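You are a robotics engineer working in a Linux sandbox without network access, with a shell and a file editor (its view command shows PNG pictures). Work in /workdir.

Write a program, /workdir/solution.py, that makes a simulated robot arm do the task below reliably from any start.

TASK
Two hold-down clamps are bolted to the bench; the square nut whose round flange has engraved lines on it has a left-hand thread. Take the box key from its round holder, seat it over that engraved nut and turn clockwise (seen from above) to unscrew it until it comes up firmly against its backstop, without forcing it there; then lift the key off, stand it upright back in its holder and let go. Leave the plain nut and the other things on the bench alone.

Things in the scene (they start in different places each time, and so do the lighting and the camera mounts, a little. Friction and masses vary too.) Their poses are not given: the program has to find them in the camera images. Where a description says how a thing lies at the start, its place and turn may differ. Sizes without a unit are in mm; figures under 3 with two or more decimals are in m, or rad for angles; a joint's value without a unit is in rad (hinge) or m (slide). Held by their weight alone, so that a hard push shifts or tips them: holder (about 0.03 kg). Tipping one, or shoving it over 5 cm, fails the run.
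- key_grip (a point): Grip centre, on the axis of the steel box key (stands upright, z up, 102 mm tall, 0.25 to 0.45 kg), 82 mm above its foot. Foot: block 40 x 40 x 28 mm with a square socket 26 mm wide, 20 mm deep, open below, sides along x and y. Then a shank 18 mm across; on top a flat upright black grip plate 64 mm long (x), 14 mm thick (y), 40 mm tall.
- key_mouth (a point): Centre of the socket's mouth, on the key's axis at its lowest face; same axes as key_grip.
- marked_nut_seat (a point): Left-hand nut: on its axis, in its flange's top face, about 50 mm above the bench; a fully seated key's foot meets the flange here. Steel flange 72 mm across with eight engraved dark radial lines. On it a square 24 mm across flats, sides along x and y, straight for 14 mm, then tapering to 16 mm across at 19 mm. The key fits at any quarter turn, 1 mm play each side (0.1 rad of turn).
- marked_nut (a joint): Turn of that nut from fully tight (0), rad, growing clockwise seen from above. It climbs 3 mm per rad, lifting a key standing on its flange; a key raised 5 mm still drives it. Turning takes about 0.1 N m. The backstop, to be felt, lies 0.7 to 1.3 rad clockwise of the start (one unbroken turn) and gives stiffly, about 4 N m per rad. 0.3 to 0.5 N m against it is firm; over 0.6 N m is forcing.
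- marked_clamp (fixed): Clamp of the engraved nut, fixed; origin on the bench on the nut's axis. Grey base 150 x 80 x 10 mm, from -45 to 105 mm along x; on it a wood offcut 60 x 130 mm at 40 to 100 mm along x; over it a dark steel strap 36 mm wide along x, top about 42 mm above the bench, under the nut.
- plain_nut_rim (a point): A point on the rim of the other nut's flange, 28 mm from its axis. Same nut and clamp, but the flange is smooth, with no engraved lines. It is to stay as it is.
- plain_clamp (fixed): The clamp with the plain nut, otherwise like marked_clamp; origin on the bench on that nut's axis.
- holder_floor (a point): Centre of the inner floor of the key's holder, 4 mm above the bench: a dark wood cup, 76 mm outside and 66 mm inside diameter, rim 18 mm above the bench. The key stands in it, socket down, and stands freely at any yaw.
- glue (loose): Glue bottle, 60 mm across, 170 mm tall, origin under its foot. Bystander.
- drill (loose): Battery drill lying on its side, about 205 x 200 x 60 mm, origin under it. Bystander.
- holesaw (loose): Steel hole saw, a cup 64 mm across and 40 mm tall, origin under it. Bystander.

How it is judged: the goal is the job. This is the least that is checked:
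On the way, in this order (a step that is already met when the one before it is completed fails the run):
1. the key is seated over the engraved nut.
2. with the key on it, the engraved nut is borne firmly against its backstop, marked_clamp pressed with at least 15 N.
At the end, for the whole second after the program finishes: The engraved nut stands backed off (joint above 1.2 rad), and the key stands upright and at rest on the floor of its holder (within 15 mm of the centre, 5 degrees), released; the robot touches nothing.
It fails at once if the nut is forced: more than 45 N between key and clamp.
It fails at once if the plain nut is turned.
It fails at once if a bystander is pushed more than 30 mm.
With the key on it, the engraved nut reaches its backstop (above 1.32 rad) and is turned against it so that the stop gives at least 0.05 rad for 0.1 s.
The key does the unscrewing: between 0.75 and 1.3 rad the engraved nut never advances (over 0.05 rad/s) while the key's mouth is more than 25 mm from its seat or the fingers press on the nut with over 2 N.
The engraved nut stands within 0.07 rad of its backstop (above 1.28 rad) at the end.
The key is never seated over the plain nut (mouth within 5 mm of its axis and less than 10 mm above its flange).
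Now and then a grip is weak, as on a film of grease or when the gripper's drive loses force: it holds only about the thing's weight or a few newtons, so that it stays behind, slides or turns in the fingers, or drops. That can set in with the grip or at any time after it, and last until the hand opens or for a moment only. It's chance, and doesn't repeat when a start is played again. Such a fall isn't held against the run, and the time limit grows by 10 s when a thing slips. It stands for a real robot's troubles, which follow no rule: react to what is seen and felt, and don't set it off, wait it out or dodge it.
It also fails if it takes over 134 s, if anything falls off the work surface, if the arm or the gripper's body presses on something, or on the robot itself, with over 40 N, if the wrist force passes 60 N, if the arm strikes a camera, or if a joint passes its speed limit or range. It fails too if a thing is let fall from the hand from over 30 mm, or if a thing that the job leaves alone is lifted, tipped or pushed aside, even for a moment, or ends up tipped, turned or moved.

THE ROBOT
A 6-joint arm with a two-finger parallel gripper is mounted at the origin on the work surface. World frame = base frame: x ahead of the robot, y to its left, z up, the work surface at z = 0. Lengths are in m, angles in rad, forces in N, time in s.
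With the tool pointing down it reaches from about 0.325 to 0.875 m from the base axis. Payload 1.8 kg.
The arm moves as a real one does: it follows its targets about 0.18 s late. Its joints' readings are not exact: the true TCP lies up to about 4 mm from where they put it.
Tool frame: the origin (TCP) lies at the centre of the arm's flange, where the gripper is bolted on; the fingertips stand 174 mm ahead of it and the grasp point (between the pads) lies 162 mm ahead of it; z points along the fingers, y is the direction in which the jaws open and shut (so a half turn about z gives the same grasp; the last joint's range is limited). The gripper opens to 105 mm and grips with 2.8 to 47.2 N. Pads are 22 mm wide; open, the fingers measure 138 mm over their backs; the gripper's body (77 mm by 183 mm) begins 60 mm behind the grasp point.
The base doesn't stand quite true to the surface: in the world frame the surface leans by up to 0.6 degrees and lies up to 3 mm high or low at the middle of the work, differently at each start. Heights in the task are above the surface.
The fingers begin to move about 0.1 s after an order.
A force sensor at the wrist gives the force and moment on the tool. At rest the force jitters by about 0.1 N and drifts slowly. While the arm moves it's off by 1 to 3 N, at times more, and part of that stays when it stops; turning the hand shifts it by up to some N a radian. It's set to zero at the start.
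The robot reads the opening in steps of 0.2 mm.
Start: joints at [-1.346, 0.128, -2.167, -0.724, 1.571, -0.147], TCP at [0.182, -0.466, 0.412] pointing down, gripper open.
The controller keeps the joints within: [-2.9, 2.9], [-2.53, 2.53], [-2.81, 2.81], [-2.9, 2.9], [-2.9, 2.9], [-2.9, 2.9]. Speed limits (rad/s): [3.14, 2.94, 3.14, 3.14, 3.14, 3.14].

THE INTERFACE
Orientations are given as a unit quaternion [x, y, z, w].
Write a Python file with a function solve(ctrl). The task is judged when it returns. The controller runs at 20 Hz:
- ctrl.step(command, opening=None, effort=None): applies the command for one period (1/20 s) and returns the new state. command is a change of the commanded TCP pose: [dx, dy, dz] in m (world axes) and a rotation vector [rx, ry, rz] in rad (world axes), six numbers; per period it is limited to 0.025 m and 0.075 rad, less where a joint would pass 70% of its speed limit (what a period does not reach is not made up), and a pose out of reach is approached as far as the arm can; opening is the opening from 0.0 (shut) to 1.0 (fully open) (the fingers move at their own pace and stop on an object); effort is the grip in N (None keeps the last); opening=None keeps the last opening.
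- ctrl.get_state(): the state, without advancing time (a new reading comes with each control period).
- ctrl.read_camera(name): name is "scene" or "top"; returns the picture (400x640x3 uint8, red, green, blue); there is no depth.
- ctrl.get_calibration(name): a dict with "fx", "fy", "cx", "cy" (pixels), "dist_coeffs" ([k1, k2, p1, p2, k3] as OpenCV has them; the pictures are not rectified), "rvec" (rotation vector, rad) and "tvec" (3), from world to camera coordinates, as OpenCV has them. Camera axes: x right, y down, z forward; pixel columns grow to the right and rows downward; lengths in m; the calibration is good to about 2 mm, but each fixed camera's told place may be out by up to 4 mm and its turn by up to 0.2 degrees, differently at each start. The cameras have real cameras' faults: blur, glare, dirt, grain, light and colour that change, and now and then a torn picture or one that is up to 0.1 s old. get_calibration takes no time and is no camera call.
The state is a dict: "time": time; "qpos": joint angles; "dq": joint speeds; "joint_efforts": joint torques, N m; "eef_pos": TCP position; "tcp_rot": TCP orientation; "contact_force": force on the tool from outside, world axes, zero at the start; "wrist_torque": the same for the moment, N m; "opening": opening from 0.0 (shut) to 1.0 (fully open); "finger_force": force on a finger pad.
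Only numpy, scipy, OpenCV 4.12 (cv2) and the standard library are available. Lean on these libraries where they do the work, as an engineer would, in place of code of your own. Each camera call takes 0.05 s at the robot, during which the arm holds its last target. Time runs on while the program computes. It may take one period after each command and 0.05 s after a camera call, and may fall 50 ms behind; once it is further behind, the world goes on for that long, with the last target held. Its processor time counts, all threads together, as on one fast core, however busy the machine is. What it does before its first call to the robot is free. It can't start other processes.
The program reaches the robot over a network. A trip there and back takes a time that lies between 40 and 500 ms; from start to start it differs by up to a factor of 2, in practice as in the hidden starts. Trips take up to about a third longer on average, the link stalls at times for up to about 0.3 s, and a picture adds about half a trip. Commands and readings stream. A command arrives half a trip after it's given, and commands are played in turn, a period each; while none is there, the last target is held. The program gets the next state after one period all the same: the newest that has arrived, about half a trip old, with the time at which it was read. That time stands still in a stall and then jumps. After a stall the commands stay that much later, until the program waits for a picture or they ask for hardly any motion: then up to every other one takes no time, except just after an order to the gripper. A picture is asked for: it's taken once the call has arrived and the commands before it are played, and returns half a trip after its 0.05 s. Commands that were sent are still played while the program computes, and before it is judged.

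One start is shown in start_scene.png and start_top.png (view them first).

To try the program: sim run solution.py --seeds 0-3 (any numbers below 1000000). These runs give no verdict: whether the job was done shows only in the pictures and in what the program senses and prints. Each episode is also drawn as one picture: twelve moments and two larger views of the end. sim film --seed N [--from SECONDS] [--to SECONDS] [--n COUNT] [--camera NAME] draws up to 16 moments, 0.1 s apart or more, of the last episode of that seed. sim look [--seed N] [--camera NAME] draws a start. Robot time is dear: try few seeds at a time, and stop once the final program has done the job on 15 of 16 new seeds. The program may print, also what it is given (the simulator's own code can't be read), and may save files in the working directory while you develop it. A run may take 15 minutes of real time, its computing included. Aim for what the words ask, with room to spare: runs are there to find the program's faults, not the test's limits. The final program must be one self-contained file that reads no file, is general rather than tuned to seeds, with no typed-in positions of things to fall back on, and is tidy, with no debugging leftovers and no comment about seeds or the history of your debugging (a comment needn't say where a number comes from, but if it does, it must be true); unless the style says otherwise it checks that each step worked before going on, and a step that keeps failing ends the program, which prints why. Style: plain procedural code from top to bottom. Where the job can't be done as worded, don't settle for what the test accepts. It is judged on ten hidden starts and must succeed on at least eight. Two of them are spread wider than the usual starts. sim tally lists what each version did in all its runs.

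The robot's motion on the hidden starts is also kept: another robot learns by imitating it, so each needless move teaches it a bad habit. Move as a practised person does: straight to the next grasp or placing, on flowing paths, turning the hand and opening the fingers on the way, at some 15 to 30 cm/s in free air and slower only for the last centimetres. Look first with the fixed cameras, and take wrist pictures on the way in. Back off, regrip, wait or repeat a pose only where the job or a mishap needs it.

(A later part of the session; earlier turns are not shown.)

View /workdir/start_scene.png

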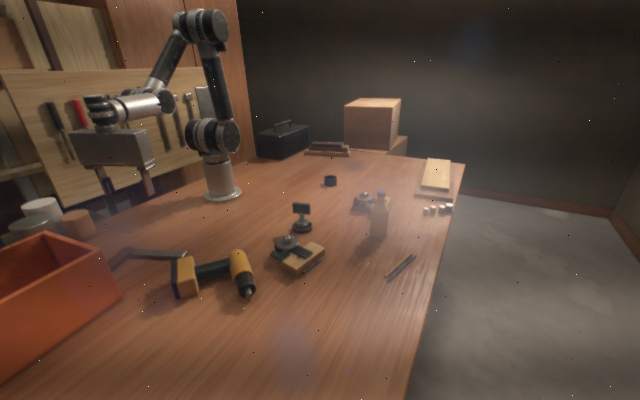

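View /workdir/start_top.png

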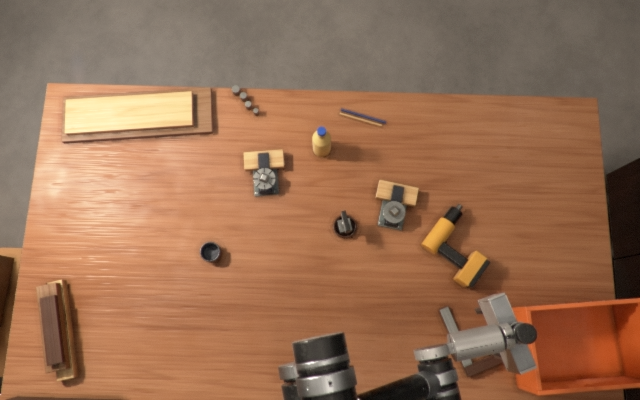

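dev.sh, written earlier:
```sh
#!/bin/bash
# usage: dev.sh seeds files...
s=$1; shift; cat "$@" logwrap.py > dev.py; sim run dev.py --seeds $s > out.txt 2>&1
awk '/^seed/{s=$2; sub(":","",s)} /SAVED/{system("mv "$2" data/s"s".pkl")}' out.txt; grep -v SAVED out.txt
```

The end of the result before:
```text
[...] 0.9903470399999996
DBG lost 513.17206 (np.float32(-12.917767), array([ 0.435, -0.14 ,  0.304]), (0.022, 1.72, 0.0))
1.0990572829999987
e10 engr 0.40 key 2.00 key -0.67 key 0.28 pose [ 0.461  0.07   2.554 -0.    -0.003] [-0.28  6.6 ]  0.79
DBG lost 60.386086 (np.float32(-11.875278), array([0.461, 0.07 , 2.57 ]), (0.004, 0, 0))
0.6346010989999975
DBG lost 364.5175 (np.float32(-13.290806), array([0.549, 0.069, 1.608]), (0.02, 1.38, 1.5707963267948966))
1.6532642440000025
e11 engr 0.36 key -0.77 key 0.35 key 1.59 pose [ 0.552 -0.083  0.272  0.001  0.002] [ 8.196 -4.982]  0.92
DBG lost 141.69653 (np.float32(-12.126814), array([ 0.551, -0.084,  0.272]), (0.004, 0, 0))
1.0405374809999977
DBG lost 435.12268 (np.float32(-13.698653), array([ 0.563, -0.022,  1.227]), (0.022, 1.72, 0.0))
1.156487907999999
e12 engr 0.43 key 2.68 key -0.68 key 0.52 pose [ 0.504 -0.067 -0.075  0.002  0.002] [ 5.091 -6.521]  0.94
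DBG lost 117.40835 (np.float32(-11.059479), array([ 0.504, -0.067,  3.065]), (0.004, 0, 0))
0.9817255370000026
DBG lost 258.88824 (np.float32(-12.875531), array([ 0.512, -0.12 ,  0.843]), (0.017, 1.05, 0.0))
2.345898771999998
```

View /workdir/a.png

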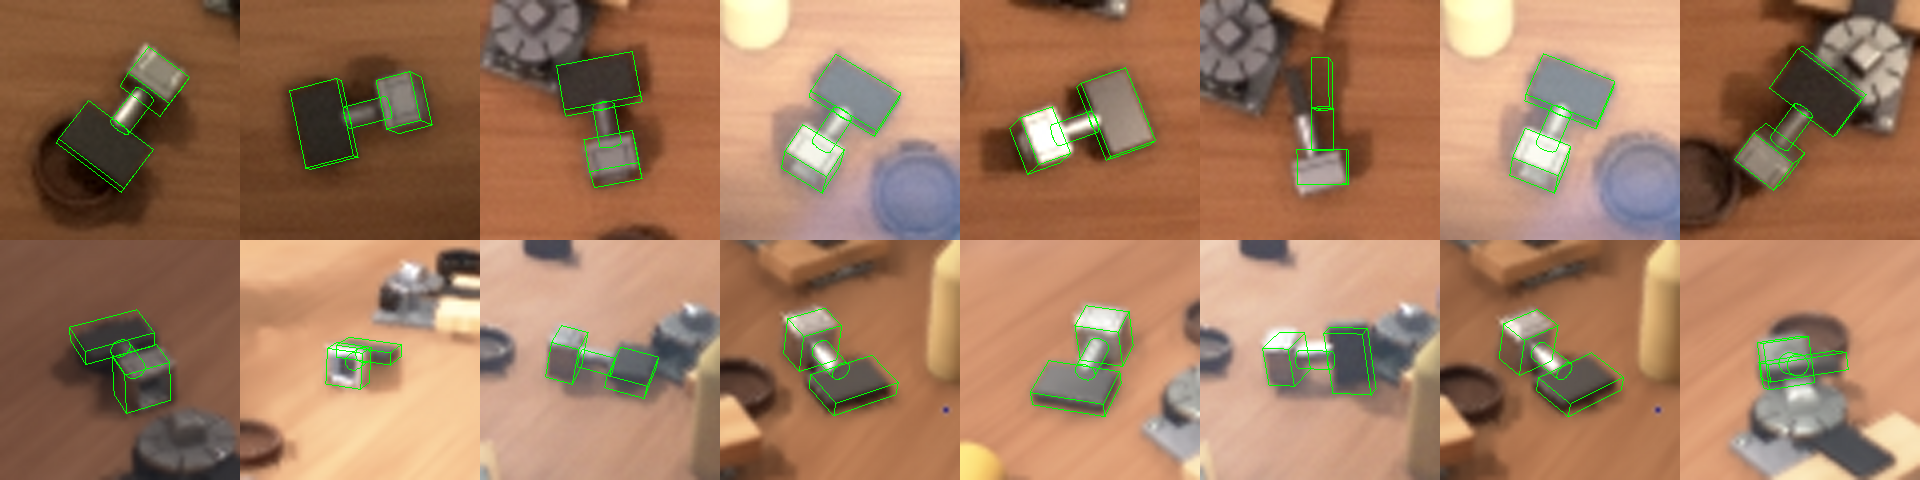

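```bash
cd /workdir; python3 - <<'E'
from ed import *
rep('''turns[i:i + 6]), rest) for i in range(0, 36 if rest[1] else 18, 6)]''','''turns[i:i + 2]), rest) for i in range(0, 36 if rest[1] else 18, 2)]''')
rep('trials[:10]','trials[:16]')
rep('def move(arm, *targets, speed=0.23):','def move(arm, *targets, speed=0.23, until=lambda reading: False):')
rep('''        step(arm, start + (u ** 3 * (10 - 15 * u + 6 * u ** 2)) @ legs)
''','''        if until(step(arm, start + (u ** 3 * (10 - 15 * u + 6 * u ** 2)) @ legs)):
            break
''')
rep('''    move(arm, clear, speed=0.04)
    start = len(arm.log)
    hold(arm, 0.4)
    if arm.weak:
        lower''','''    move(arm, clear, speed=0.04, until=lambda _: arm.weak)
    start = len(arm.log)
    hold(arm, 0.4)
    if arm.weak:
        hold(arm, 0.6)      # until the readings have caught up with the lift
        lower''')
rep('''    if not hold(arm, 1.5, lambda now: now.width > PLATE + 2 * MM):
        raise Failure("the fingers do not open")
    move(arm, raised(arm.pose, 70 * MM))
''','''    move(arm, raised(arm.pose, 70 * MM))
    if not hold(arm, 1.5, lambda now: now.width > 2 * PLATE):
        raise Failure("the fingers do not open")
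''')
rep('reading.pinch < 0.8 *','reading.pinch < 0.88 *')
rep('now.pinch > 0.9 *','now.pinch > 0.93 *')
rep('abs(now.width - PLATE) < 3.5 * MM','abs(now.width - PLATE) < 2 * MM')
save()
E
export OPENBLAS_NUM_THREADS=1; python3 tp.py lost d7 e10 e12 | grep lost
cat > audit.py <<'E'

# test harness: photograph the end state from above and measure it
_do=do_job
def _nuts(top):
    out=[]
    for c in sorted(search(top,clamp_model,np.arange(32)*np.pi/16,2),key=lambda c:c[1]):
        c=fit(top,clamp_model,c);n=find_nut(top,[c]);w=window(top,placed(SQUARE,c),2)
        y=n[2] if n is not None else min(np.arange(0,1.57,.03),key=lambda y:cost(top,placed(CLAMP,c)+placed(SQUARE,[c[0],c[1],y]),w)[0])
        out.append(('marked' if n is not None else 'plain',round(float((c[2]-y)%(np.pi/2)),2)))
    return out
def do_job(arm):
    home=arm.pose
    a=look(arm.ctrl,'top');sa=look(arm.ctrl,'scene')
    try: _do(arm)
    finally:
        print('AUD end',arm.log[-1].time);arm.width=OPEN_WIDTH
        move(arm,raised(arm.pose,.08),home);b=look(arm.ctrl,'top');sb=look(arm.ctrl,'scene')
        k=[find_key_in_holder(t,s,search(t,key_in_holder_model,np.arange(8)*np.pi/8,3)) for t,s in((a,sa),(b,sb))]
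        print('AUD',_nuts(a),_nuts(b),k[1] and ('key off centre',(k[1][0][:2]-k[1][1])*1e3,'holder moved',(k[1][1]-k[0][1])*1e3))
E
cat > f1.py <<'E'

# faults: nut and holder believed 8 mm / 9 mm off; drive loses force while turning
_sv=survey
def survey(ctrl):
    j=_sv(ctrl);a=j.nut[0]*1e4;j.nut[:2]+=8*MM*heading(a);j.holder=j.holder+9*MM*heading(2*a);print('AUD err',8*heading(a),9*heading(2*a));global _job;_job=j;return j
_inner=solve
class _I:
    def __init__(s,c): s.c=c;s.done=False
    def __getattr__(s,k): return getattr(s.c,k)
    def step(s,cmd,opening=None,effort=None):
        if not s.done and _job.turned>.5:
            effort=8; s.done=opening>0
        return s.c.step(cmd,opening=opening,effort=effort)
def solve(ctrl): _inner(_I(ctrl))
E
F='grep -v -e DBG.key -e engr -e DBG.pose -e drawn'
./dev.sh 17-18 full.py audit.py f1.py | $F; ./dev.sh 10-12 full.py audit.py inject.py | $F
```

```text
DBG lost 130.91978 (np.float32(-10.594705), array([ 0.424, -0.141,  0.812]), (0.004, 0, 0))
DBG lost 261.76044 (np.float32(-13.3785305), array([ 0.498, -0.2  ,  4.135]), (0.02, 1.45, 0.0))
DBG lost 60.386086 (np.float32(-11.851412), array([0.461, 0.07 , 2.553]), (0.004, 0, 0))
DBG lost 364.5175 (np.float32(-13.05707), array([0.545, 0.067, 1.778]), (0.02, 1.38, 1.5707963267948966))
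DBG lost 117.40835 (np.float32(-11.059479), array([ 0.504, -0.067,  3.065]), (0.004, 0, 0))
DBG lost 258.88824 (np.float32(-12.875531), array([ 0.512, -0.12 ,  0.843]), (0.017, 1.05, 0.0))
seed 17: ran (55.47 s, 2.94 s of it while the program computed)
  peaks (forces smoothed over 0.04 s; joint_speed as a share of its limit): {'wrist_N': 31.72, 'joint_speed': 0.45}
  printed:
    AUD err [ 0.671 -7.972] [-8.874 -1.503]
    DBG shift -3.4
    DBG weight -4.4 off 0.1 [ 3.447 -6.106] 0.8500000000000001
    DBG seat 13.9083 70.8 [-2.561 -0.008 12.695  0.185  0.663  0.028] [0. 0.] [-3.093 14.774]
    DBG seat 17.6 70.3 [-2.966  0.153 12.803  0.151  0.682  0.017] [0. 0.] [3.116 8.918]
    DBG seat 24.875 52.0 [-0.374 -0.192  3.034  0.02   0.127  0.011] [-1.137  2.091] [-11.79   22.287]
    Taking the key again: the grip went weak while turning.
    DBG at 26.7
    DBG firm 36.8333 1.30 0.367 [ 1.773 11.98 ]
    DBG stow 40.475 19.7 [-2.001  0.529 13.118 -0.093  0.582 -0.017] 0.75 [ -7.166 -16.923]
    DBG stow 45.575 6.3 [-0.774  0.357  4.647  0.072  0.142  0.012] 0.75 [10.149 -3.2  ]
    DBG seen 40.982273
    AUD end 46.5167
    AUD [('plain', 1.36), ('marked', 0.38)] [('plain', 1.36), ('marked', 1.34)] ('key off centre', array([-3.069,  0.792]), 'holder moved', array([-3.982, -0.273]))
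    Done: the nut is at its backstop and the key stands in its holder.
seed 18: ran (43.79 s, 2.61 s of it while the program computed)
  peaks (forces smoothed over 0.04 s; joint_speed as a share of its limit): {'wrist_N': 34.2, 'joint_speed': 0.36}
  printed:
    AUD err [ 6.108 -5.166] [ 1.494 -8.875]
    DBG shift -1.2
    DBG weight -4.6 off -6.1 [-2.669 -2.689] 0.6000000000000001
    DBG seat 12.0 67.0 [-7.196  1.555 12.582  0.42   2.017 -0.018] [-0.91   0.165] [-17.028   6.895]
    DBG seat 16.275 50.8 [-1.03   0.136  3.9   -0.028  0.257 -0.014] [ 1.452 -1.121] [  2.21  -12.096]
    Taking the key again: the grip went weak while turning.
    DBG at 17.9083
    DBG firm 26.0667 1.26 0.377 [-5.549  6.938]
    DBG stow 29.3 19.4 [-3.102  0.213 14.463 -0.183  0.589 -0.046] 0.55 [ 11.576 -16.228]
    DBG stow 31.6583 18.0 [-2.569  0.76  12.675 -0.167  0.492 -0.066] 0.55 [ 10.613 -27.809]
    DBG stow 35.0 6.9 [-1.659 -0.146  7.074  0.119  0.455  0.022] 0.55 [-7.154 21.901]
    DBG seen 82.93462
    AUD end 35.8583
    AUD [('marked', 0.42), ('plain', 0.8)] [('marked', 1.34), ('plain', 0.77)] ('key off centre', array([ 0.074, -1.573]), 'holder moved', array([ 3.256, -2.81 ]))
    Done: the nut is at its backstop and the key stands in its holder.
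2 run
seed 10: stopped at 66.06 s: the force at the wrist passed 60 N (66.06 s, 5.17 s of it while the program computed)
  peaks (forces smoothed over 0.04 s; joint_speed as a share of its limit): {'wrist_N': 83.75, 'joint_speed': 0.55}
  printed:
    DBG shift -0.1
    Taking the key again: the key is not between the fingers.
    DBG at 11.5583
    DBG lost 381.71536 (np.float32(-12.817352), array([0.632, 0.113, 5.158]), (0.02, 1.45, 0.0))
    DBG stood [0.311 0.15  0.06  0.45  1.27 ] 51.9667
    DBG lost 300.71222 (np.float32(-13.315086), array([0.32 , 0.142, 1.603]), (0.0, 0, 0))
    DBG again 57.8083 [0.32  0.142 1.603] [0.461 0.066]
    AUD end 65.75
seed 11: stopped at 144.01 s: out of time (144.01 s, 4.6 s of it while the program computed)
  peaks (forces smoothed over 0.04 s; joint_speed as a share of its limit): {'wrist_N': 21.96, 'joint_speed': 0.6}
  printed:
    DBG shift 0.1
    Taking the key again: the key is not between the fingers.
    DBG at 11.3333
    DBG lost 437.7779 (np.float32(-13.321222), array([ 0.554, -0.016,  1.198]), (0.022, 1.72, 0.0))
    DBG stood [ 0.285 -0.195  0.038 -2.55  -1.27 ] 61.4917
    DBG lost 210.68372 (np.float32(-11.79686), array([ 0.349, -0.237,  4.307]), (0.02, 1.38, 1.5707963267948966))
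    DBG stood [0.345 0.    0.048 0.    1.27 ] 104.2583
    DBG lost 257.11496 (np.float32(-11.356084), array([ 0.335, -0.001,  0.008]), (0.0, 0, 0))
    DBG again 109.6667 [ 0.335 -0.001  0.008] [ 0.534 -0.114]
    DBG shift 2.4
    DBG weight -2.9 off -8.1 [-3.766  0.468] 0.75
    DBG seat 124.4417 54.2 [-5.729 -4.706  6.947 -1.166  1.394  0.058] [14.842  0.306] [ 5.553 -7.407]
    DBG firm 134.8167 1.23 0.380 [38.842 -1.323]
    DBG stow 138.0667 29.7 [-1.631  2.138 12.727  0.132  0.512 -0.043] 0.8500000000000001 [ -4.684 -36.045]
    DBG stow 143.45 18.9 [-1.987 -0.103 13.157  0.331  0.584  0.028] 0.8500000000000001 [-3.273 21.608]
    AUD end 143.4917
seed 12: stopped at 144.01 s: out of time (144.01 s, 12.52 s of it while the program computed)
  peaks (forces smoothed over 0.04 s; joint_speed as a share of its limit): {'wrist_N': 4.71, 'joint_speed': 0.3}
  printed:
    Taking the key again: the grip went weak on lifting.
    DBG at 10.8
    DBG shift 1.2
    DBG weight -4.0 off -3.6 [-0.866 -1.152] 0.8500000000000001
    Taking the key again: the key is not between the fingers.
    DBG at 16.5167
    DBG lost 314.66052 (np.float32(-13.822861), array([ 0.561, -0.083,  0.648]), (0.02, 1.45, 0.0))
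    Taking the key again: the fingers have no firm hold on the key.
    DBG at 52.425
    DBG lost 313.22888 (np.float32(-13.899341), array([ 0.559, -0.084,  0.687]), (0.02, 1.45, 0.0))
    Taking the key again: the fingers have no firm hold on the key.
    DBG at 89.8667
    DBG lost 322.54556 (np.float32(-13.891829), array([ 0.559, -0.08 ,  0.619]), (0.02, 1.45, 0.0))
    Taking the key again: the fingers have no firm hold on the key.
    DBG at 127.6
    DBG lost 321.37762 (np.float32(-13.916939), array([ 0.558, -0.078,  0.614]), (0.02, 1.45, 0.0))
    AUD end 143.7333
3 run
```

```bash
cd /workdir; cat > q.py <<'E'
import pickle,numpy as np,sys
np.set_printoptions(precision=2,suppress=True,linewidth=200)
s,t0,t1,k=sys.argv[1],*map(float,sys.argv[2:5])
L=pickle.load(open(f'data/s{s}.pkl','rb'))['log'];p0=L[0]['eef_pos']
for x in [x for x in L if t1>x['time']>t0][::int(k)]: print('%.1f'%x['time'],x['qpos'],(x['eef_pos']*1e3).round(),((p0+x['cmd'][:3])*1e3).round(),x['contact_force'].round(1),'%.0f %.0f %.0f'%(x['o']*105,x['opening']*105,x['finger_force']))
E
python3 q.py 10 40 67 16; echo; python3 q.py 11 100 118 14; echo; python3 q.py 11 42 66 24; echo; python3 q.py 12 48 53 8; python3 - <<'E'
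import pickle,cv2,numpy as np
r=[]
for s,i in((10,2),(10,3),(11,3),(12,2)):
    d=pickle.load(open(f'data/s{s}.pkl','rb'))
    r.append(np.vstack([cv2.resize(d['top'][i][150:330,240:440],(480,432),interpolation=cv2.INTER_CUBIC),cv2.resize(d['scene'][i][165:275,200:380],(480,293),interpolation=cv2.INTER_CUBIC)]))
cv2.imwrite('a.png',np.hstack(r)[...,::-1])
E
```

View /workdir/a.png

```text
40.0 [ 0.01  0.9  -2.09 -1.58  1.65 -0.43] [565.  84. 198.] [565.  84. 195.] [ 0.1 -0.6 -0.1] 48 48 0
40.8 [ 0.01  0.9  -2.09 -1.58  1.65 -0.43] [565.  84. 196.] [565.  84. 194.] [ 0.2 -0.5  0.1] 48 48 0
41.6 [ 0.01  0.91 -2.08 -1.59  1.65 -0.43] [565.  84. 194.] [565.  84. 192.] [ 0.2 -0.8 -0.1] 48 48 0
42.4 [ 0.01  0.91 -2.08 -1.59  1.65 -0.43] [565.  84. 193.] [565.  84. 190.] [ 0.2 -0.9 -0.2] 48 48 0
43.2 [ 0.01  0.92 -2.08 -1.59  1.65 -0.43] [565.  83. 191.] [565.  84. 189.] [ 0.2 -0.6  0.1] 48 48 0
44.0 [ 0.01  0.92 -2.08 -1.6   1.65 -0.43] [565.  83. 190.] [565.  84. 187.] [ 0.2 -0.7  0.1] 48 48 0
44.8 [ 0.01  0.92 -2.08 -1.6   1.65 -0.43] [565.  83. 188.] [565.  84. 186.] [ 0.5 -0.5  0.2] 48 48 0
45.6 [ 0.01  0.93 -2.08 -1.6   1.65 -0.43] [565.  83. 186.] [565.  84. 185.] [ 0.4 -0.5  0.2] 34 48 0
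46.4 [ 0.01  0.93 -2.08 -1.6   1.65 -0.43] [565.  83. 186.] [565.  84. 185.] [-0.4 -1.2  0.7] 0 32 2
47.2 [ 0.01  0.93 -2.08 -1.61  1.65 -0.43] [565.  83. 186.] [565.  84. 185.] [-0.4 -1.1 -0.3] 0 17 40
47.9 [ 0.01  0.93 -2.08 -1.61  1.65 -0.43] [565.  84. 186.] [558.  87. 284.] [-1.5 -4.   2.4] 0 17 40
48.8 [ 0.02  0.68 -2.12 -1.38  1.65 -0.43] [562.  87. 271.] [408. 181. 343.] [ 0.9 -1.1 -2.9] 0 17 40
49.6 [ 0.25  0.14 -2.36 -0.78  1.55 -0.2 ] [411. 181. 339.] [449. 217. 237.] [-0.5 -0.6 -3.2] 0 17 40
50.4 [ 0.31  0.39 -1.84  0.28  1.46 -0.08] [445. 216. 253.] [450. 217. 107.] [-0.1 -0.8 -2.6] 0 17 40
51.1 [ 0.31  0.72 -1.68  0.43  1.44 -0.05] [452. 219. 126.] [450. 217. 106.] [ 0.1 -1.1 -3. ] 0 17 40
52.0 [ 0.31  0.76 -1.7   0.38  1.44 -0.04] [450. 218. 107.] [450. 217. 108.] [1.5 1.4 5.8] 85 17 41
52.8 [ 0.31  0.76 -1.7   0.38  1.44 -0.04] [450. 218. 107.] [471. 227. 123.] [ 0.2 -0.5  0.6] 85 44 0
53.5 [ 0.31  0.76 -1.62  0.46  1.44 -0.04] [469. 224. 124.] [465. 224. 276.] [ 0.5 -0.7  0.6] 85 85 0
54.3 [ 0.31  0.49 -1.62  0.56  1.45 -0.06] [470. 225. 260.] [390. 189. 351.] [ 1.  -0.4  0.6] 85 85 0
55.1 [ 0.29  0.09 -2.35 -0.71  1.54 -0.16] [397. 195. 350.] [377. 179. 362.] [-0.3 -1.3  0.1] 48 85 0
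56.0 [ 0.26  0.06 -2.48 -0.97  1.57 -0.17] [377. 177. 365.] [331.  26. 374.] [ 0.5 -1.1  0.3] 48 48 0
56.8 [-0.06 -0.18 -2.64 -0.89  1.57 -0.18] [340.  53. 373.] [ 236. -287.  398.] [ 0.3 -0.7  0. ] 48 48 0
57.6 [-1.01 -0.24 -2.57 -0.75  1.57 -0.34] [ 244. -253.  395.] [ 183. -459.  411.] [ 0.8 -0.1  1.2] 48 48 0
61.7 [-1.35  0.13 -2.17 -0.72  1.57 -0.15] [ 182. -466.  412.] [ 183. -458.  410.] [-0.  -0.2 -0. ] 48 48 0
62.4 [-1.35  0.13 -2.17 -0.72  1.57 -0.16] [ 181. -464.  410.] [ 208. -351.  391.] [ 0.3 -0.  -0.1] 48 48 0
63.3 [-1.24 -0.03 -2.42 -0.81  1.57 -0.5 ] [ 204. -365.  395.] [ 256. -136.  354.] [-0.7 -0.5  0.4] 48 48 0
64.1 [-0.81 -0.29 -2.77 -0.91  1.57 -1.02] [ 252. -158.  359.] [302.  64. 318.] [ 1.  -0.5  0. ] 48 48 0
65.0 [-0.05 -0.07 -2.8  -1.15  1.57 -1.27] [307.  58. 330.] [320. 142. 303.] [ 0.3 -0.3  0.2] 48 48 0
65.8 [ 0.19  0.14 -2.72 -1.29  1.57 -1.4 ] [328. 139. 315.] [320. 145. 244.] [ 0.5 -0.4  0.9] 37 48 0

100.0 [-0.14  0.77 -1.7   0.37  1.44 -0.04] [500.   0. 103.] [500.  -0. 100.] [ 0.6 -0.2 -3.4] 0 17 40
100.7 [-0.14  0.77 -1.7   0.37  1.44 -0.04] [500.   0. 101.] [500.  -0.  99.] [ 0.5 -0.3 -3.4] 0 17 40
101.3 [-0.14  0.77 -1.7   0.36  1.44 -0.04] [500.   0. 100.] [500.  -0.  98.] [ 0.4 -0.1 -3.5] 0 17 40
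102.1 [-0.14  0.78 -1.7   0.36  1.44 -0.04] [500.   0.  99.] [500.  -0.  96.] [ 0.3 -0.2 -3.3] 0 17 40
102.8 [-0.14  0.78 -1.7   0.36  1.44 -0.04] [500.   0.  98.] [500.  -0.  95.] [ 0.5 -0.  -3.4] 0 17 40
103.6 [-0.14  0.78 -1.7   0.35  1.44 -0.04] [500.  -1.  96.] [500.  -0.  93.] [ 0.7 -0.1 -3.4] 0 17 40
104.1 [-0.14  0.78 -1.7   0.35  1.44 -0.04] [500.  -1.  95.] [500.  -0.  93.] [ 1.2 -0.2 -0.1] 0 17 40
105.0 [-0.14  0.78 -1.7   0.35  1.44 -0.04] [500.  -1.  95.] [500.  -0.  96.] [ 5.1 -0.  21.1] 85 17 40
105.7 [-0.14  0.78 -1.7   0.35  1.44 -0.04] [499.  -1.  94.] [523.  -0. 198.] [ 0.8  0.  -0.7] 85 85 0
106.3 [-0.14  0.7  -1.58  0.55  1.44 -0.04] [522.  -3. 159.] [491.  -0. 312.] [ 0.5  0.  -0.5] 85 85 0
107.1 [-0.14  0.29 -1.9   0.12  1.47 -0.1 ] [502.   1. 301.] [423.  -0. 352.] [ 0.3 -0.  -0.2] 85 85 0
107.8 [-0.16  0.09 -2.43 -0.89  1.56 -0.17] [430.   2. 355.] [413. -13. 363.] [-0.2 -0.1 -0.1] 48 85 0
108.5 [-0.2   0.06 -2.48 -0.97  1.57 -0.18] [416. -10. 365.] [ 320. -196.  383.] [0.3 0.5 0.2] 48 48 0
109.2 [-0.6  -0.1  -2.55 -0.89  1.57 -0.22] [ 346. -148.  380.] [ 203. -424.  407.] [0.8 0.3 0.8] 48 48 0
112.8 [-1.35  0.13 -2.17 -0.72  1.57 -0.15] [ 182. -466.  412.] [ 182. -464.  411.] [-0.3  0.   0.1] 48 48 0
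113.5 [-1.35  0.13 -2.17 -0.72  1.57 -0.15] [ 182. -466.  412.] [ 229. -326.  379.] [-0.3 -0.   0.1] 48 48 0
114.2 [-1.17 -0.02 -2.47 -0.87  1.57 -0.3 ] [ 224. -340.  382.] [315. -70. 320.] [ 0.   0.2 -0.1] 48 48 0
114.9 [-0.54 -0.01 -2.79 -1.22  1.57 -0.3 ] [ 307. -101.  330.] [338.  -3. 252.] [0.9 0.3 0.1] 48 48 0
115.6 [-0.23  0.41 -2.81 -1.66  1.57 -0.23] [345.  -5. 278.] [338.  -3. 244.] [0.4 0.3 0.4] 30 48 0
116.3 [-0.22  0.61 -2.81 -1.85  1.57 -0.23] [348.  -3. 248.] [338.  -3. 244.] [-0.1 -0.2  0.4] 12 31 0
117.0 [-0.22  0.61 -2.81 -1.85  1.57 -0.23] [348.  -3. 247.] [338.  -3. 244.] [0.2 0.5 0.9] 0 15 0
117.7 [-0.22  0.61 -2.81 -1.85  1.57 -0.23] [348.  -3. 247.] [338.  -3. 268.] [0.2 0.  1.3] 0 14 40

42.0 [-0.21  0.83 -1.62 -0.44  1.64  0.15] [664. -61. 169.] [664. -60. 166.] [-0.6  0.1  1.2] 48 48 0
43.2 [-0.21  0.84 -1.62 -0.44  1.64  0.15] [664. -61. 167.] [664. -60. 164.] [-0.9 -0.4  1.2] 48 48 0
44.4 [-0.21  0.84 -1.62 -0.45  1.64  0.15] [664. -61. 164.] [664. -60. 163.] [-0.9 -0.2  1.5] 29 48 0
45.6 [-0.2   0.84 -1.62 -0.45  1.64  0.15] [664. -60. 163.] [664. -60. 163.] [-0.4 -0.9  0.5] 0 17 40
46.8 [-0.2   0.84 -1.62 -0.45  1.64  0.15] [664. -60. 163.] [658. -66. 300.] [-0.8 -0.6 -0.8] 0 17 40
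48.0 [-0.28  0.5  -1.72 -0.28  1.71  0.34] [616. -97. 313.] [ 470. -174.  334.] [ 0.2 -0.  -3.8] 0 17 40
49.1 [-0.62  0.2  -2.38 -0.96  1.7   1.3 ] [ 413. -199.  343.] [ 383. -181.  322.] [ 0.6 -0.4 -3.2] 0 17 40
50.4 [-0.43  0.23 -2.28 -0.31  0.83  2.4 ] [ 406. -137.  257.] [ 413. -109.  116.] [ 0.2  0.6 -2.8] 0 17 40
51.6 [-0.36  0.62 -2.12 -0.08  0.69  2.76] [ 414. -110.  109.] [ 413. -109.  106.] [-0.2  0.6 -3. ] 0 17 40
52.8 [-0.35  0.63 -2.12 -0.09  0.69  2.76] [ 413. -109.  106.] [ 413. -109.  103.] [ 0.1  0.6 -3.1] 0 17 40
54.0 [-0.35  0.64 -2.12 -0.1   0.69  2.76] [ 413. -109.  103.] [ 413. -109.  101.] [ 0.2  0.9 -2.9] 0 17 40
55.2 [-0.35  0.64 -2.12 -0.1   0.69  2.76] [ 413. -109.  101.] [ 413. -109.   99.] [ 0.2  0.8 -3. ] 0 17 40
56.4 [-0.35  0.65 -2.12 -0.11  0.69  2.76] [ 413. -109.   99.] [ 413. -109.   96.] [ 0.3  0.7 -3. ] 0 17 40
57.6 [-0.35  0.65 -2.12 -0.12  0.69  2.76] [ 413. -109.   96.] [ 413. -109.   94.] [ 0.3  0.8 -2.9] 0 17 40
58.8 [-0.35  0.66 -2.12 -0.13  0.69  2.76] [ 413. -109.   94.] [ 413. -109.   91.] [ 0.4  0.9 -2.9] 0 17 40
60.0 [-0.35  0.67 -2.12 -0.13  0.69  2.76] [ 413. -109.   91.] [ 413. -109.   89.] [ 0.2  0.8 -2.9] 0 17 40
61.2 [-0.35  0.68 -2.12 -0.14  0.69  2.76] [ 413. -109.   89.] [ 413. -109.   87.] [ 0.3  1.  -2.8] 0 17 40
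62.4 [-0.35  0.68 -2.12 -0.15  0.68  2.76] [ 413. -109.   87.] [433. -95. 107.] [-1.3  3.3 11.7] 85 55 6
63.6 [-0.31  0.43 -2.04  0.16  0.73  2.74] [433. -96. 195.] [ 391. -178.  327.] [1.1 0.6 0.2] 85 85 0
64.8 [-0.7   0.11 -2.47 -0.96  1.44  1.85] [ 362. -217.  345.] [ 342. -243.  363.] [-1.   0.4  0.5] 48 85 0
66.0 [-0.92  0.04 -2.44 -0.92  1.57  1.32] [ 310. -287.  373.] [ 197. -444.  407.] [-0.4 -0.   0.1] 48 48 0

48.0 [-0.36  0.8  -1.89 -0.97  1.67 -2.58] [ 604. -143.  191.] [ 604. -143.  188.] [0.  0.3 0.3] 48 48 0
48.5 [-0.36  0.8  -1.89 -0.97  1.67 -2.58] [ 604. -143.  190.] [ 604. -143.  188.] [0.2 0.3 0.4] 48 48 0
48.8 [-0.36  0.8  -1.89 -0.97  1.67 -2.58] [ 604. -143.  189.] [ 604. -143.  187.] [-0.   0.3  0.4] 48 48 0
49.3 [-0.36  0.8  -1.89 -0.97  1.67 -2.58] [ 604. -143.  188.] [ 604. -143.  186.] [0.2 0.3 0.5] 48 48 0
49.5 [-0.36  0.8  -1.89 -0.97  1.67 -2.58] [ 604. -143.  188.] [ 604. -143.  185.] [0.1 0.5 0.5] 48 48 0
50.0 [-0.36  0.8  -1.89 -0.97  1.67 -2.58] [ 604. -143.  187.] [ 604. -143.  185.] [0.1 0.3 0.4] 39 48 0
50.4 [-0.36  0.81 -1.89 -0.98  1.67 -2.58] [ 604. -143.  186.] [ 604. -143.  185.] [0.1 0.4 0.3] 29 48 0
50.9 [-0.36  0.81 -1.89 -0.98  1.67 -2.58] [ 604. -142.  186.] [ 604. -143.  185.] [-1.  -0.5  1.9] 19 38 40
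51.2 [-0.36  0.81 -1.89 -0.98  1.67 -2.58] [ 604. -142.  186.] [ 604. -143.  185.] [-1.2 -0.7  2. ] 0 38 40
51.7 [-0.36  0.81 -1.89 -0.98  1.67 -2.58] [ 604. -142.  186.] [ 604. -143.  185.] [-1.3 -0.8  2. ] 0 38 40
52.0 [-0.36  0.81 -1.89 -0.98  1.67 -2.58] [ 604. -142.  186.] [ 604. -143.  185.] [-1.1 -0.6  2.1] 0 38 40
52.5 [-0.36  0.81 -1.89 -0.98  1.67 -2.58] [ 604. -142.  186.] [ 604. -143.  185.] [-1.2 -0.7  1.9] 48 38 40
52.9 [-0.36  0.81 -1.89 -0.98  1.67 -2.58] [ 604. -142.  186.] [ 604. -143.  231.] [-1.2 -0.6  2. ] 48 38 40
```

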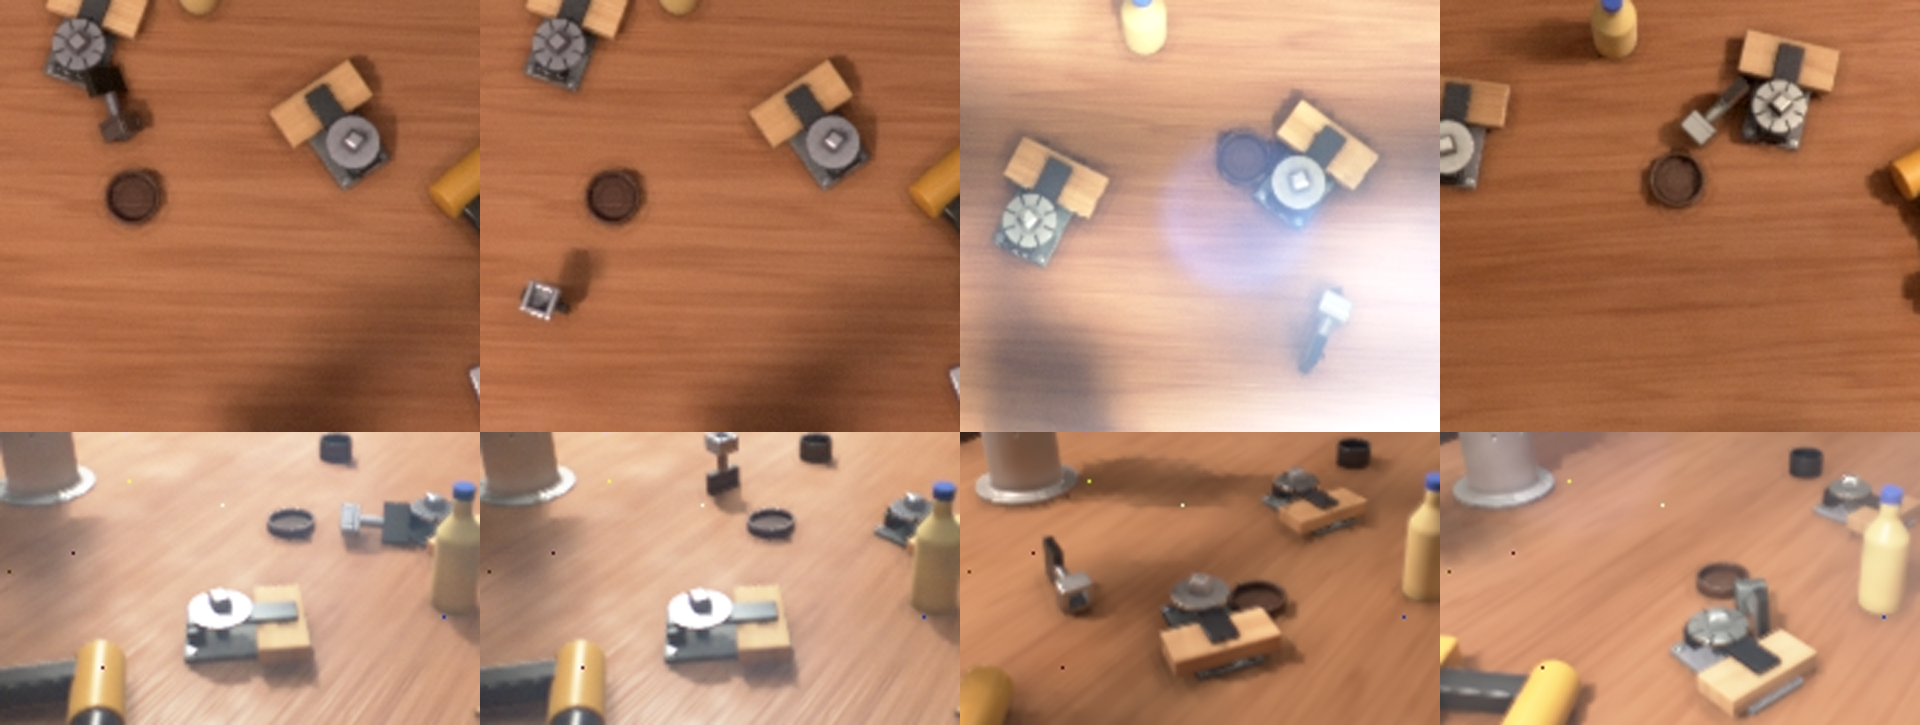

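```bash
cd /workdir; python3 - <<'E'
import pickle
for s,i,n in((10,2,'f10'),(11,2,'f11'),(11,3,'g11'),(11,4,'h11'),(12,2,'f12'),(12,4,'g12')):
    d=pickle.load(open(f'data/s{s}.pkl','rb'))
    pickle.dump({'cal':d['cal'],**{c:[d[c][1],d[c][i]] for c in('top','scene')}},open(f'data/s{n}.pkl','wb'))
from ed import *
between('# (foot height, tilt, roll) of a fallen','HAND_LENGTH =','''FALLEN = [(1.72, 0.0), (1.2, 0.0), (1.4, 0.8), (1.4, -0.8), (1.38, 1.57)]       # its likely (tilt, roll)

''')
rep('''def placed(faces, pose, z=0.0, tilt=0.0, roll=0.0):
    matrix = Rotation.from_euler("ZXZ", [pose[2], tilt, roll]).as_matrix()''','''def placed(faces, pose, z=0.0):
    matrix = Rotation.from_euler("z", pose[2]).as_matrix()''')
rep('def key_in_holder_model','''def key_model(pose, base_z):
    """The key with its foot on a height and its shank at a pose, which may be followed by a tilt and a roll."""
    matrix = Rotation.from_euler("ZXZ", np.r_[pose, 0, 0][2:5]).as_matrix()
    faces = [(colour, (points - [0, 0, KEY_SHANK]) @ matrix.T) for colour, points in KEY]
    lowest = min(points[:, 2].min() for _, points in faces[:6])
    return [(colour, points + [pose[0], pose[1], base_z - lowest]) for colour, points in faces]


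def key_in_holder_model''')
between('def fit(','    for _ in range(8):','''def fit(cams, model, pose, windows=None, last_steps=0.8 * MM):
    """Robust Gauss-Newton fit of a model's pose, probed in steps larger than the drawing's grain."""
    steps = np.array([0.8 * MM, 0.8 * MM, 0.025, last_steps, last_steps])[:len(pose)]
    windows = windows or [window(cam, model(pose), 3) for cam in cams]

    def residual(trial):
        left = np.vstack([misfit(cam, model(trial), *corners)[:, 0, 0] for cam, corners in zip(cams, windows)])
        return (left / (1 + np.square(left).sum(1, keepdims=True) / 0.3) ** 0.25).ravel()

''')
rep('def best_outline(cams, pose, rest, reach)','def best_outline(cams, pose, base_z, reach)')
rep('faces, scores = placed(KEY, pose, *rest), 0.0','faces, scores = key_model(pose, base_z), 0.0')
rep('pose + np.r_[offsets[scores.argmax()], 0]','np.r_[pose[:2] + offsets[scores.argmax()], pose[2:]]')
rep('(FLOOR_Z, 0, 0), 6 * MM)','FLOOR_Z, 6 * MM)')
between('def find_lost_key','def clear_place','''def find_lost_key(top, side, job):
    """The key's pose after a fall, with tilt and roll if it lies, and the height that its foot is on."""
    cams = [mark_change(cam, job.holder) for cam in (top, side)]
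    spot = most_changed_place(cams, (job.holder + job.nut[:2]) / 2)
    cases = [(spot, lie, 0.0, 45 * MM) for lie in [(), *FALLEN]] + [
        (job.holder, (), FLOOR_Z, 20 * MM), (job.nut[:2], (), FLANGE_Z, 2 * MM), (job.nut[:2], (), NUT_TOP_Z, 12 * MM)]
    trials = [(*best_outline(cams, np.r_[place, yaw, lie], base_z, reach), base_z)
              for place, lie, base_z, reach in cases for yaw in np.arange(24 if lie else 12) * np.pi / 12]
    trials.sort(key=lambda item: -item[0])
    score, pose, base_z = trials[0]
    if score < 20:
        raise Failure("the key cannot be found again")

    # The best outlines are fitted in front of their neighbours, and the one that explains most is taken.
    windows = [window(cam, key_model(pose, base_z), 7) for cam in cams]
    around = [face for clamp in job.clamps if norm(clamp[:2] - pose[:2]) < 0.15
              for face in clamp_model(fit([top], clamp_model, clamp))]
    around += holder_model(job.holder) if norm(job.holder - pose[:2]) < 0.12 else []
    fits = []
    for _, pose, base_z in [trial for trial in trials[:14] if trial[0] > 0.6 * score]:
        pose = fit(cams, lambda trial: around + key_model(trial, base_z), pose, windows, last_steps=0.06)
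        costs = [cost(cam, around + key_model(pose, base_z), corners)[0] for cam, corners in zip(cams, windows)]
        fits.append((-sum(costs), pose, base_z))
    print("DBG lost", score, best(fits))
    return best(fits)[1:]


''')
import ed
ed.s=ed.s.replace('fit(top, ','fit([top], ').replace('fit(side, ','fit([side], ').replace('misfit([top]','misfit(top')
rep('0.345 * heading','0.385 * heading')
between('def stand_up','    yaw, way, last_turn = nearest(to_plate + np.pi','''def stand_up(arm, job, top):
    """Take the fallen key by its shank, swing it upright and stand it on a clear part of the bench."""
    shank, to_plate, tilt = job.key[:2] + job.bias, job.key[2] - np.pi / 2, job.key[3]
    shank_z = max(key_model(job.key, 0.0)[6][1][:, 2].mean(), 18 * MM)
''')
rep('over = np.r_[shank, 90 * MM,','over = np.r_[shank, 80 * MM,')
rep('raised(over, 70 * MM)','raised(over, 80 * MM)')
rep('[18 * MM, 24 * MM], [2 * MM, 5 * MM]','[10 * MM, 24 * MM], [2.2 * MM, 6 * MM]')
rep('KEY_SHANK + 13 * MM','KEY_SHANK + 8 * MM')
rep('KEY_SHANK - 7 * MM','KEY_SHANK - 8 * MM')
rep('''    arm.width = 85 * MM
    hold(arm, 0.5)
''','''    move(arm, raised(arm.pose, 2 * MM))
    for width in np.arange(PLATE, OPEN_WIDTH, 1.5 * MM):
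        arm.width = width
        step(arm, arm.pose)
''')
rep('''        job.key, (job.key_z, tilt, _) = find_lost_key(top, side, job)
        if tilt == 0:
            break
        stand_up(arm, job, top, job.key_z, tilt)''','''        job.key, job.key_z = find_lost_key(top, side, job)
        hold(arm, 0.5)
        arm.pose = arm.log[-1].pose         # in case a command fell short at the edge of the arm's reach
        if len(job.key) == 3:
            break
        stand_up(arm, job, top)''')
save()
t=open('tp.py').read().replace('placed(KEY,p,*rest)','key_model(p,rest)').replace('(0,-1)','(-1,)').replace("np.hstack(R)[","np.vstack([np.hstack(R[:7]),np.hstack(R[7:])])[")
open('tp.py','w').write(t)
E
export OPENBLAS_NUM_THREADS=1; python3 tp.py lost d7 d8 d10 d11 d12 e10 e11 e12 f10 f11 g11 h11 f12 g12 | grep -v engr
```

View /workdir/a.png

```text
Traceback (most recent call last):
  File "/workdir/tp.py", line 21, in <module>
    top,side=look_again(c,job,'top'),look_again(c,job,'scene');job.holder=fit(top, holder_model, best(match(top, holder_model, job.holder, 18))[1]);t=time.process_time();p,rest=find_lost_key(top,side,job);f=key_model(p,rest);print(time.process_time()-t)
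                                                                          ~~~^^^^^^^^^^^^^^^^^^^^^^^^^^^^^^^^^^^^^^^^^^^^^^^^^^^^^^^^^^^^^^^^^^^^^^
  File "<string>", line 259, in fit
  File "<string>", line 181, in window
  File "<string>", line 155, in project
TypeError: string indices must be integers, not 'str'
```

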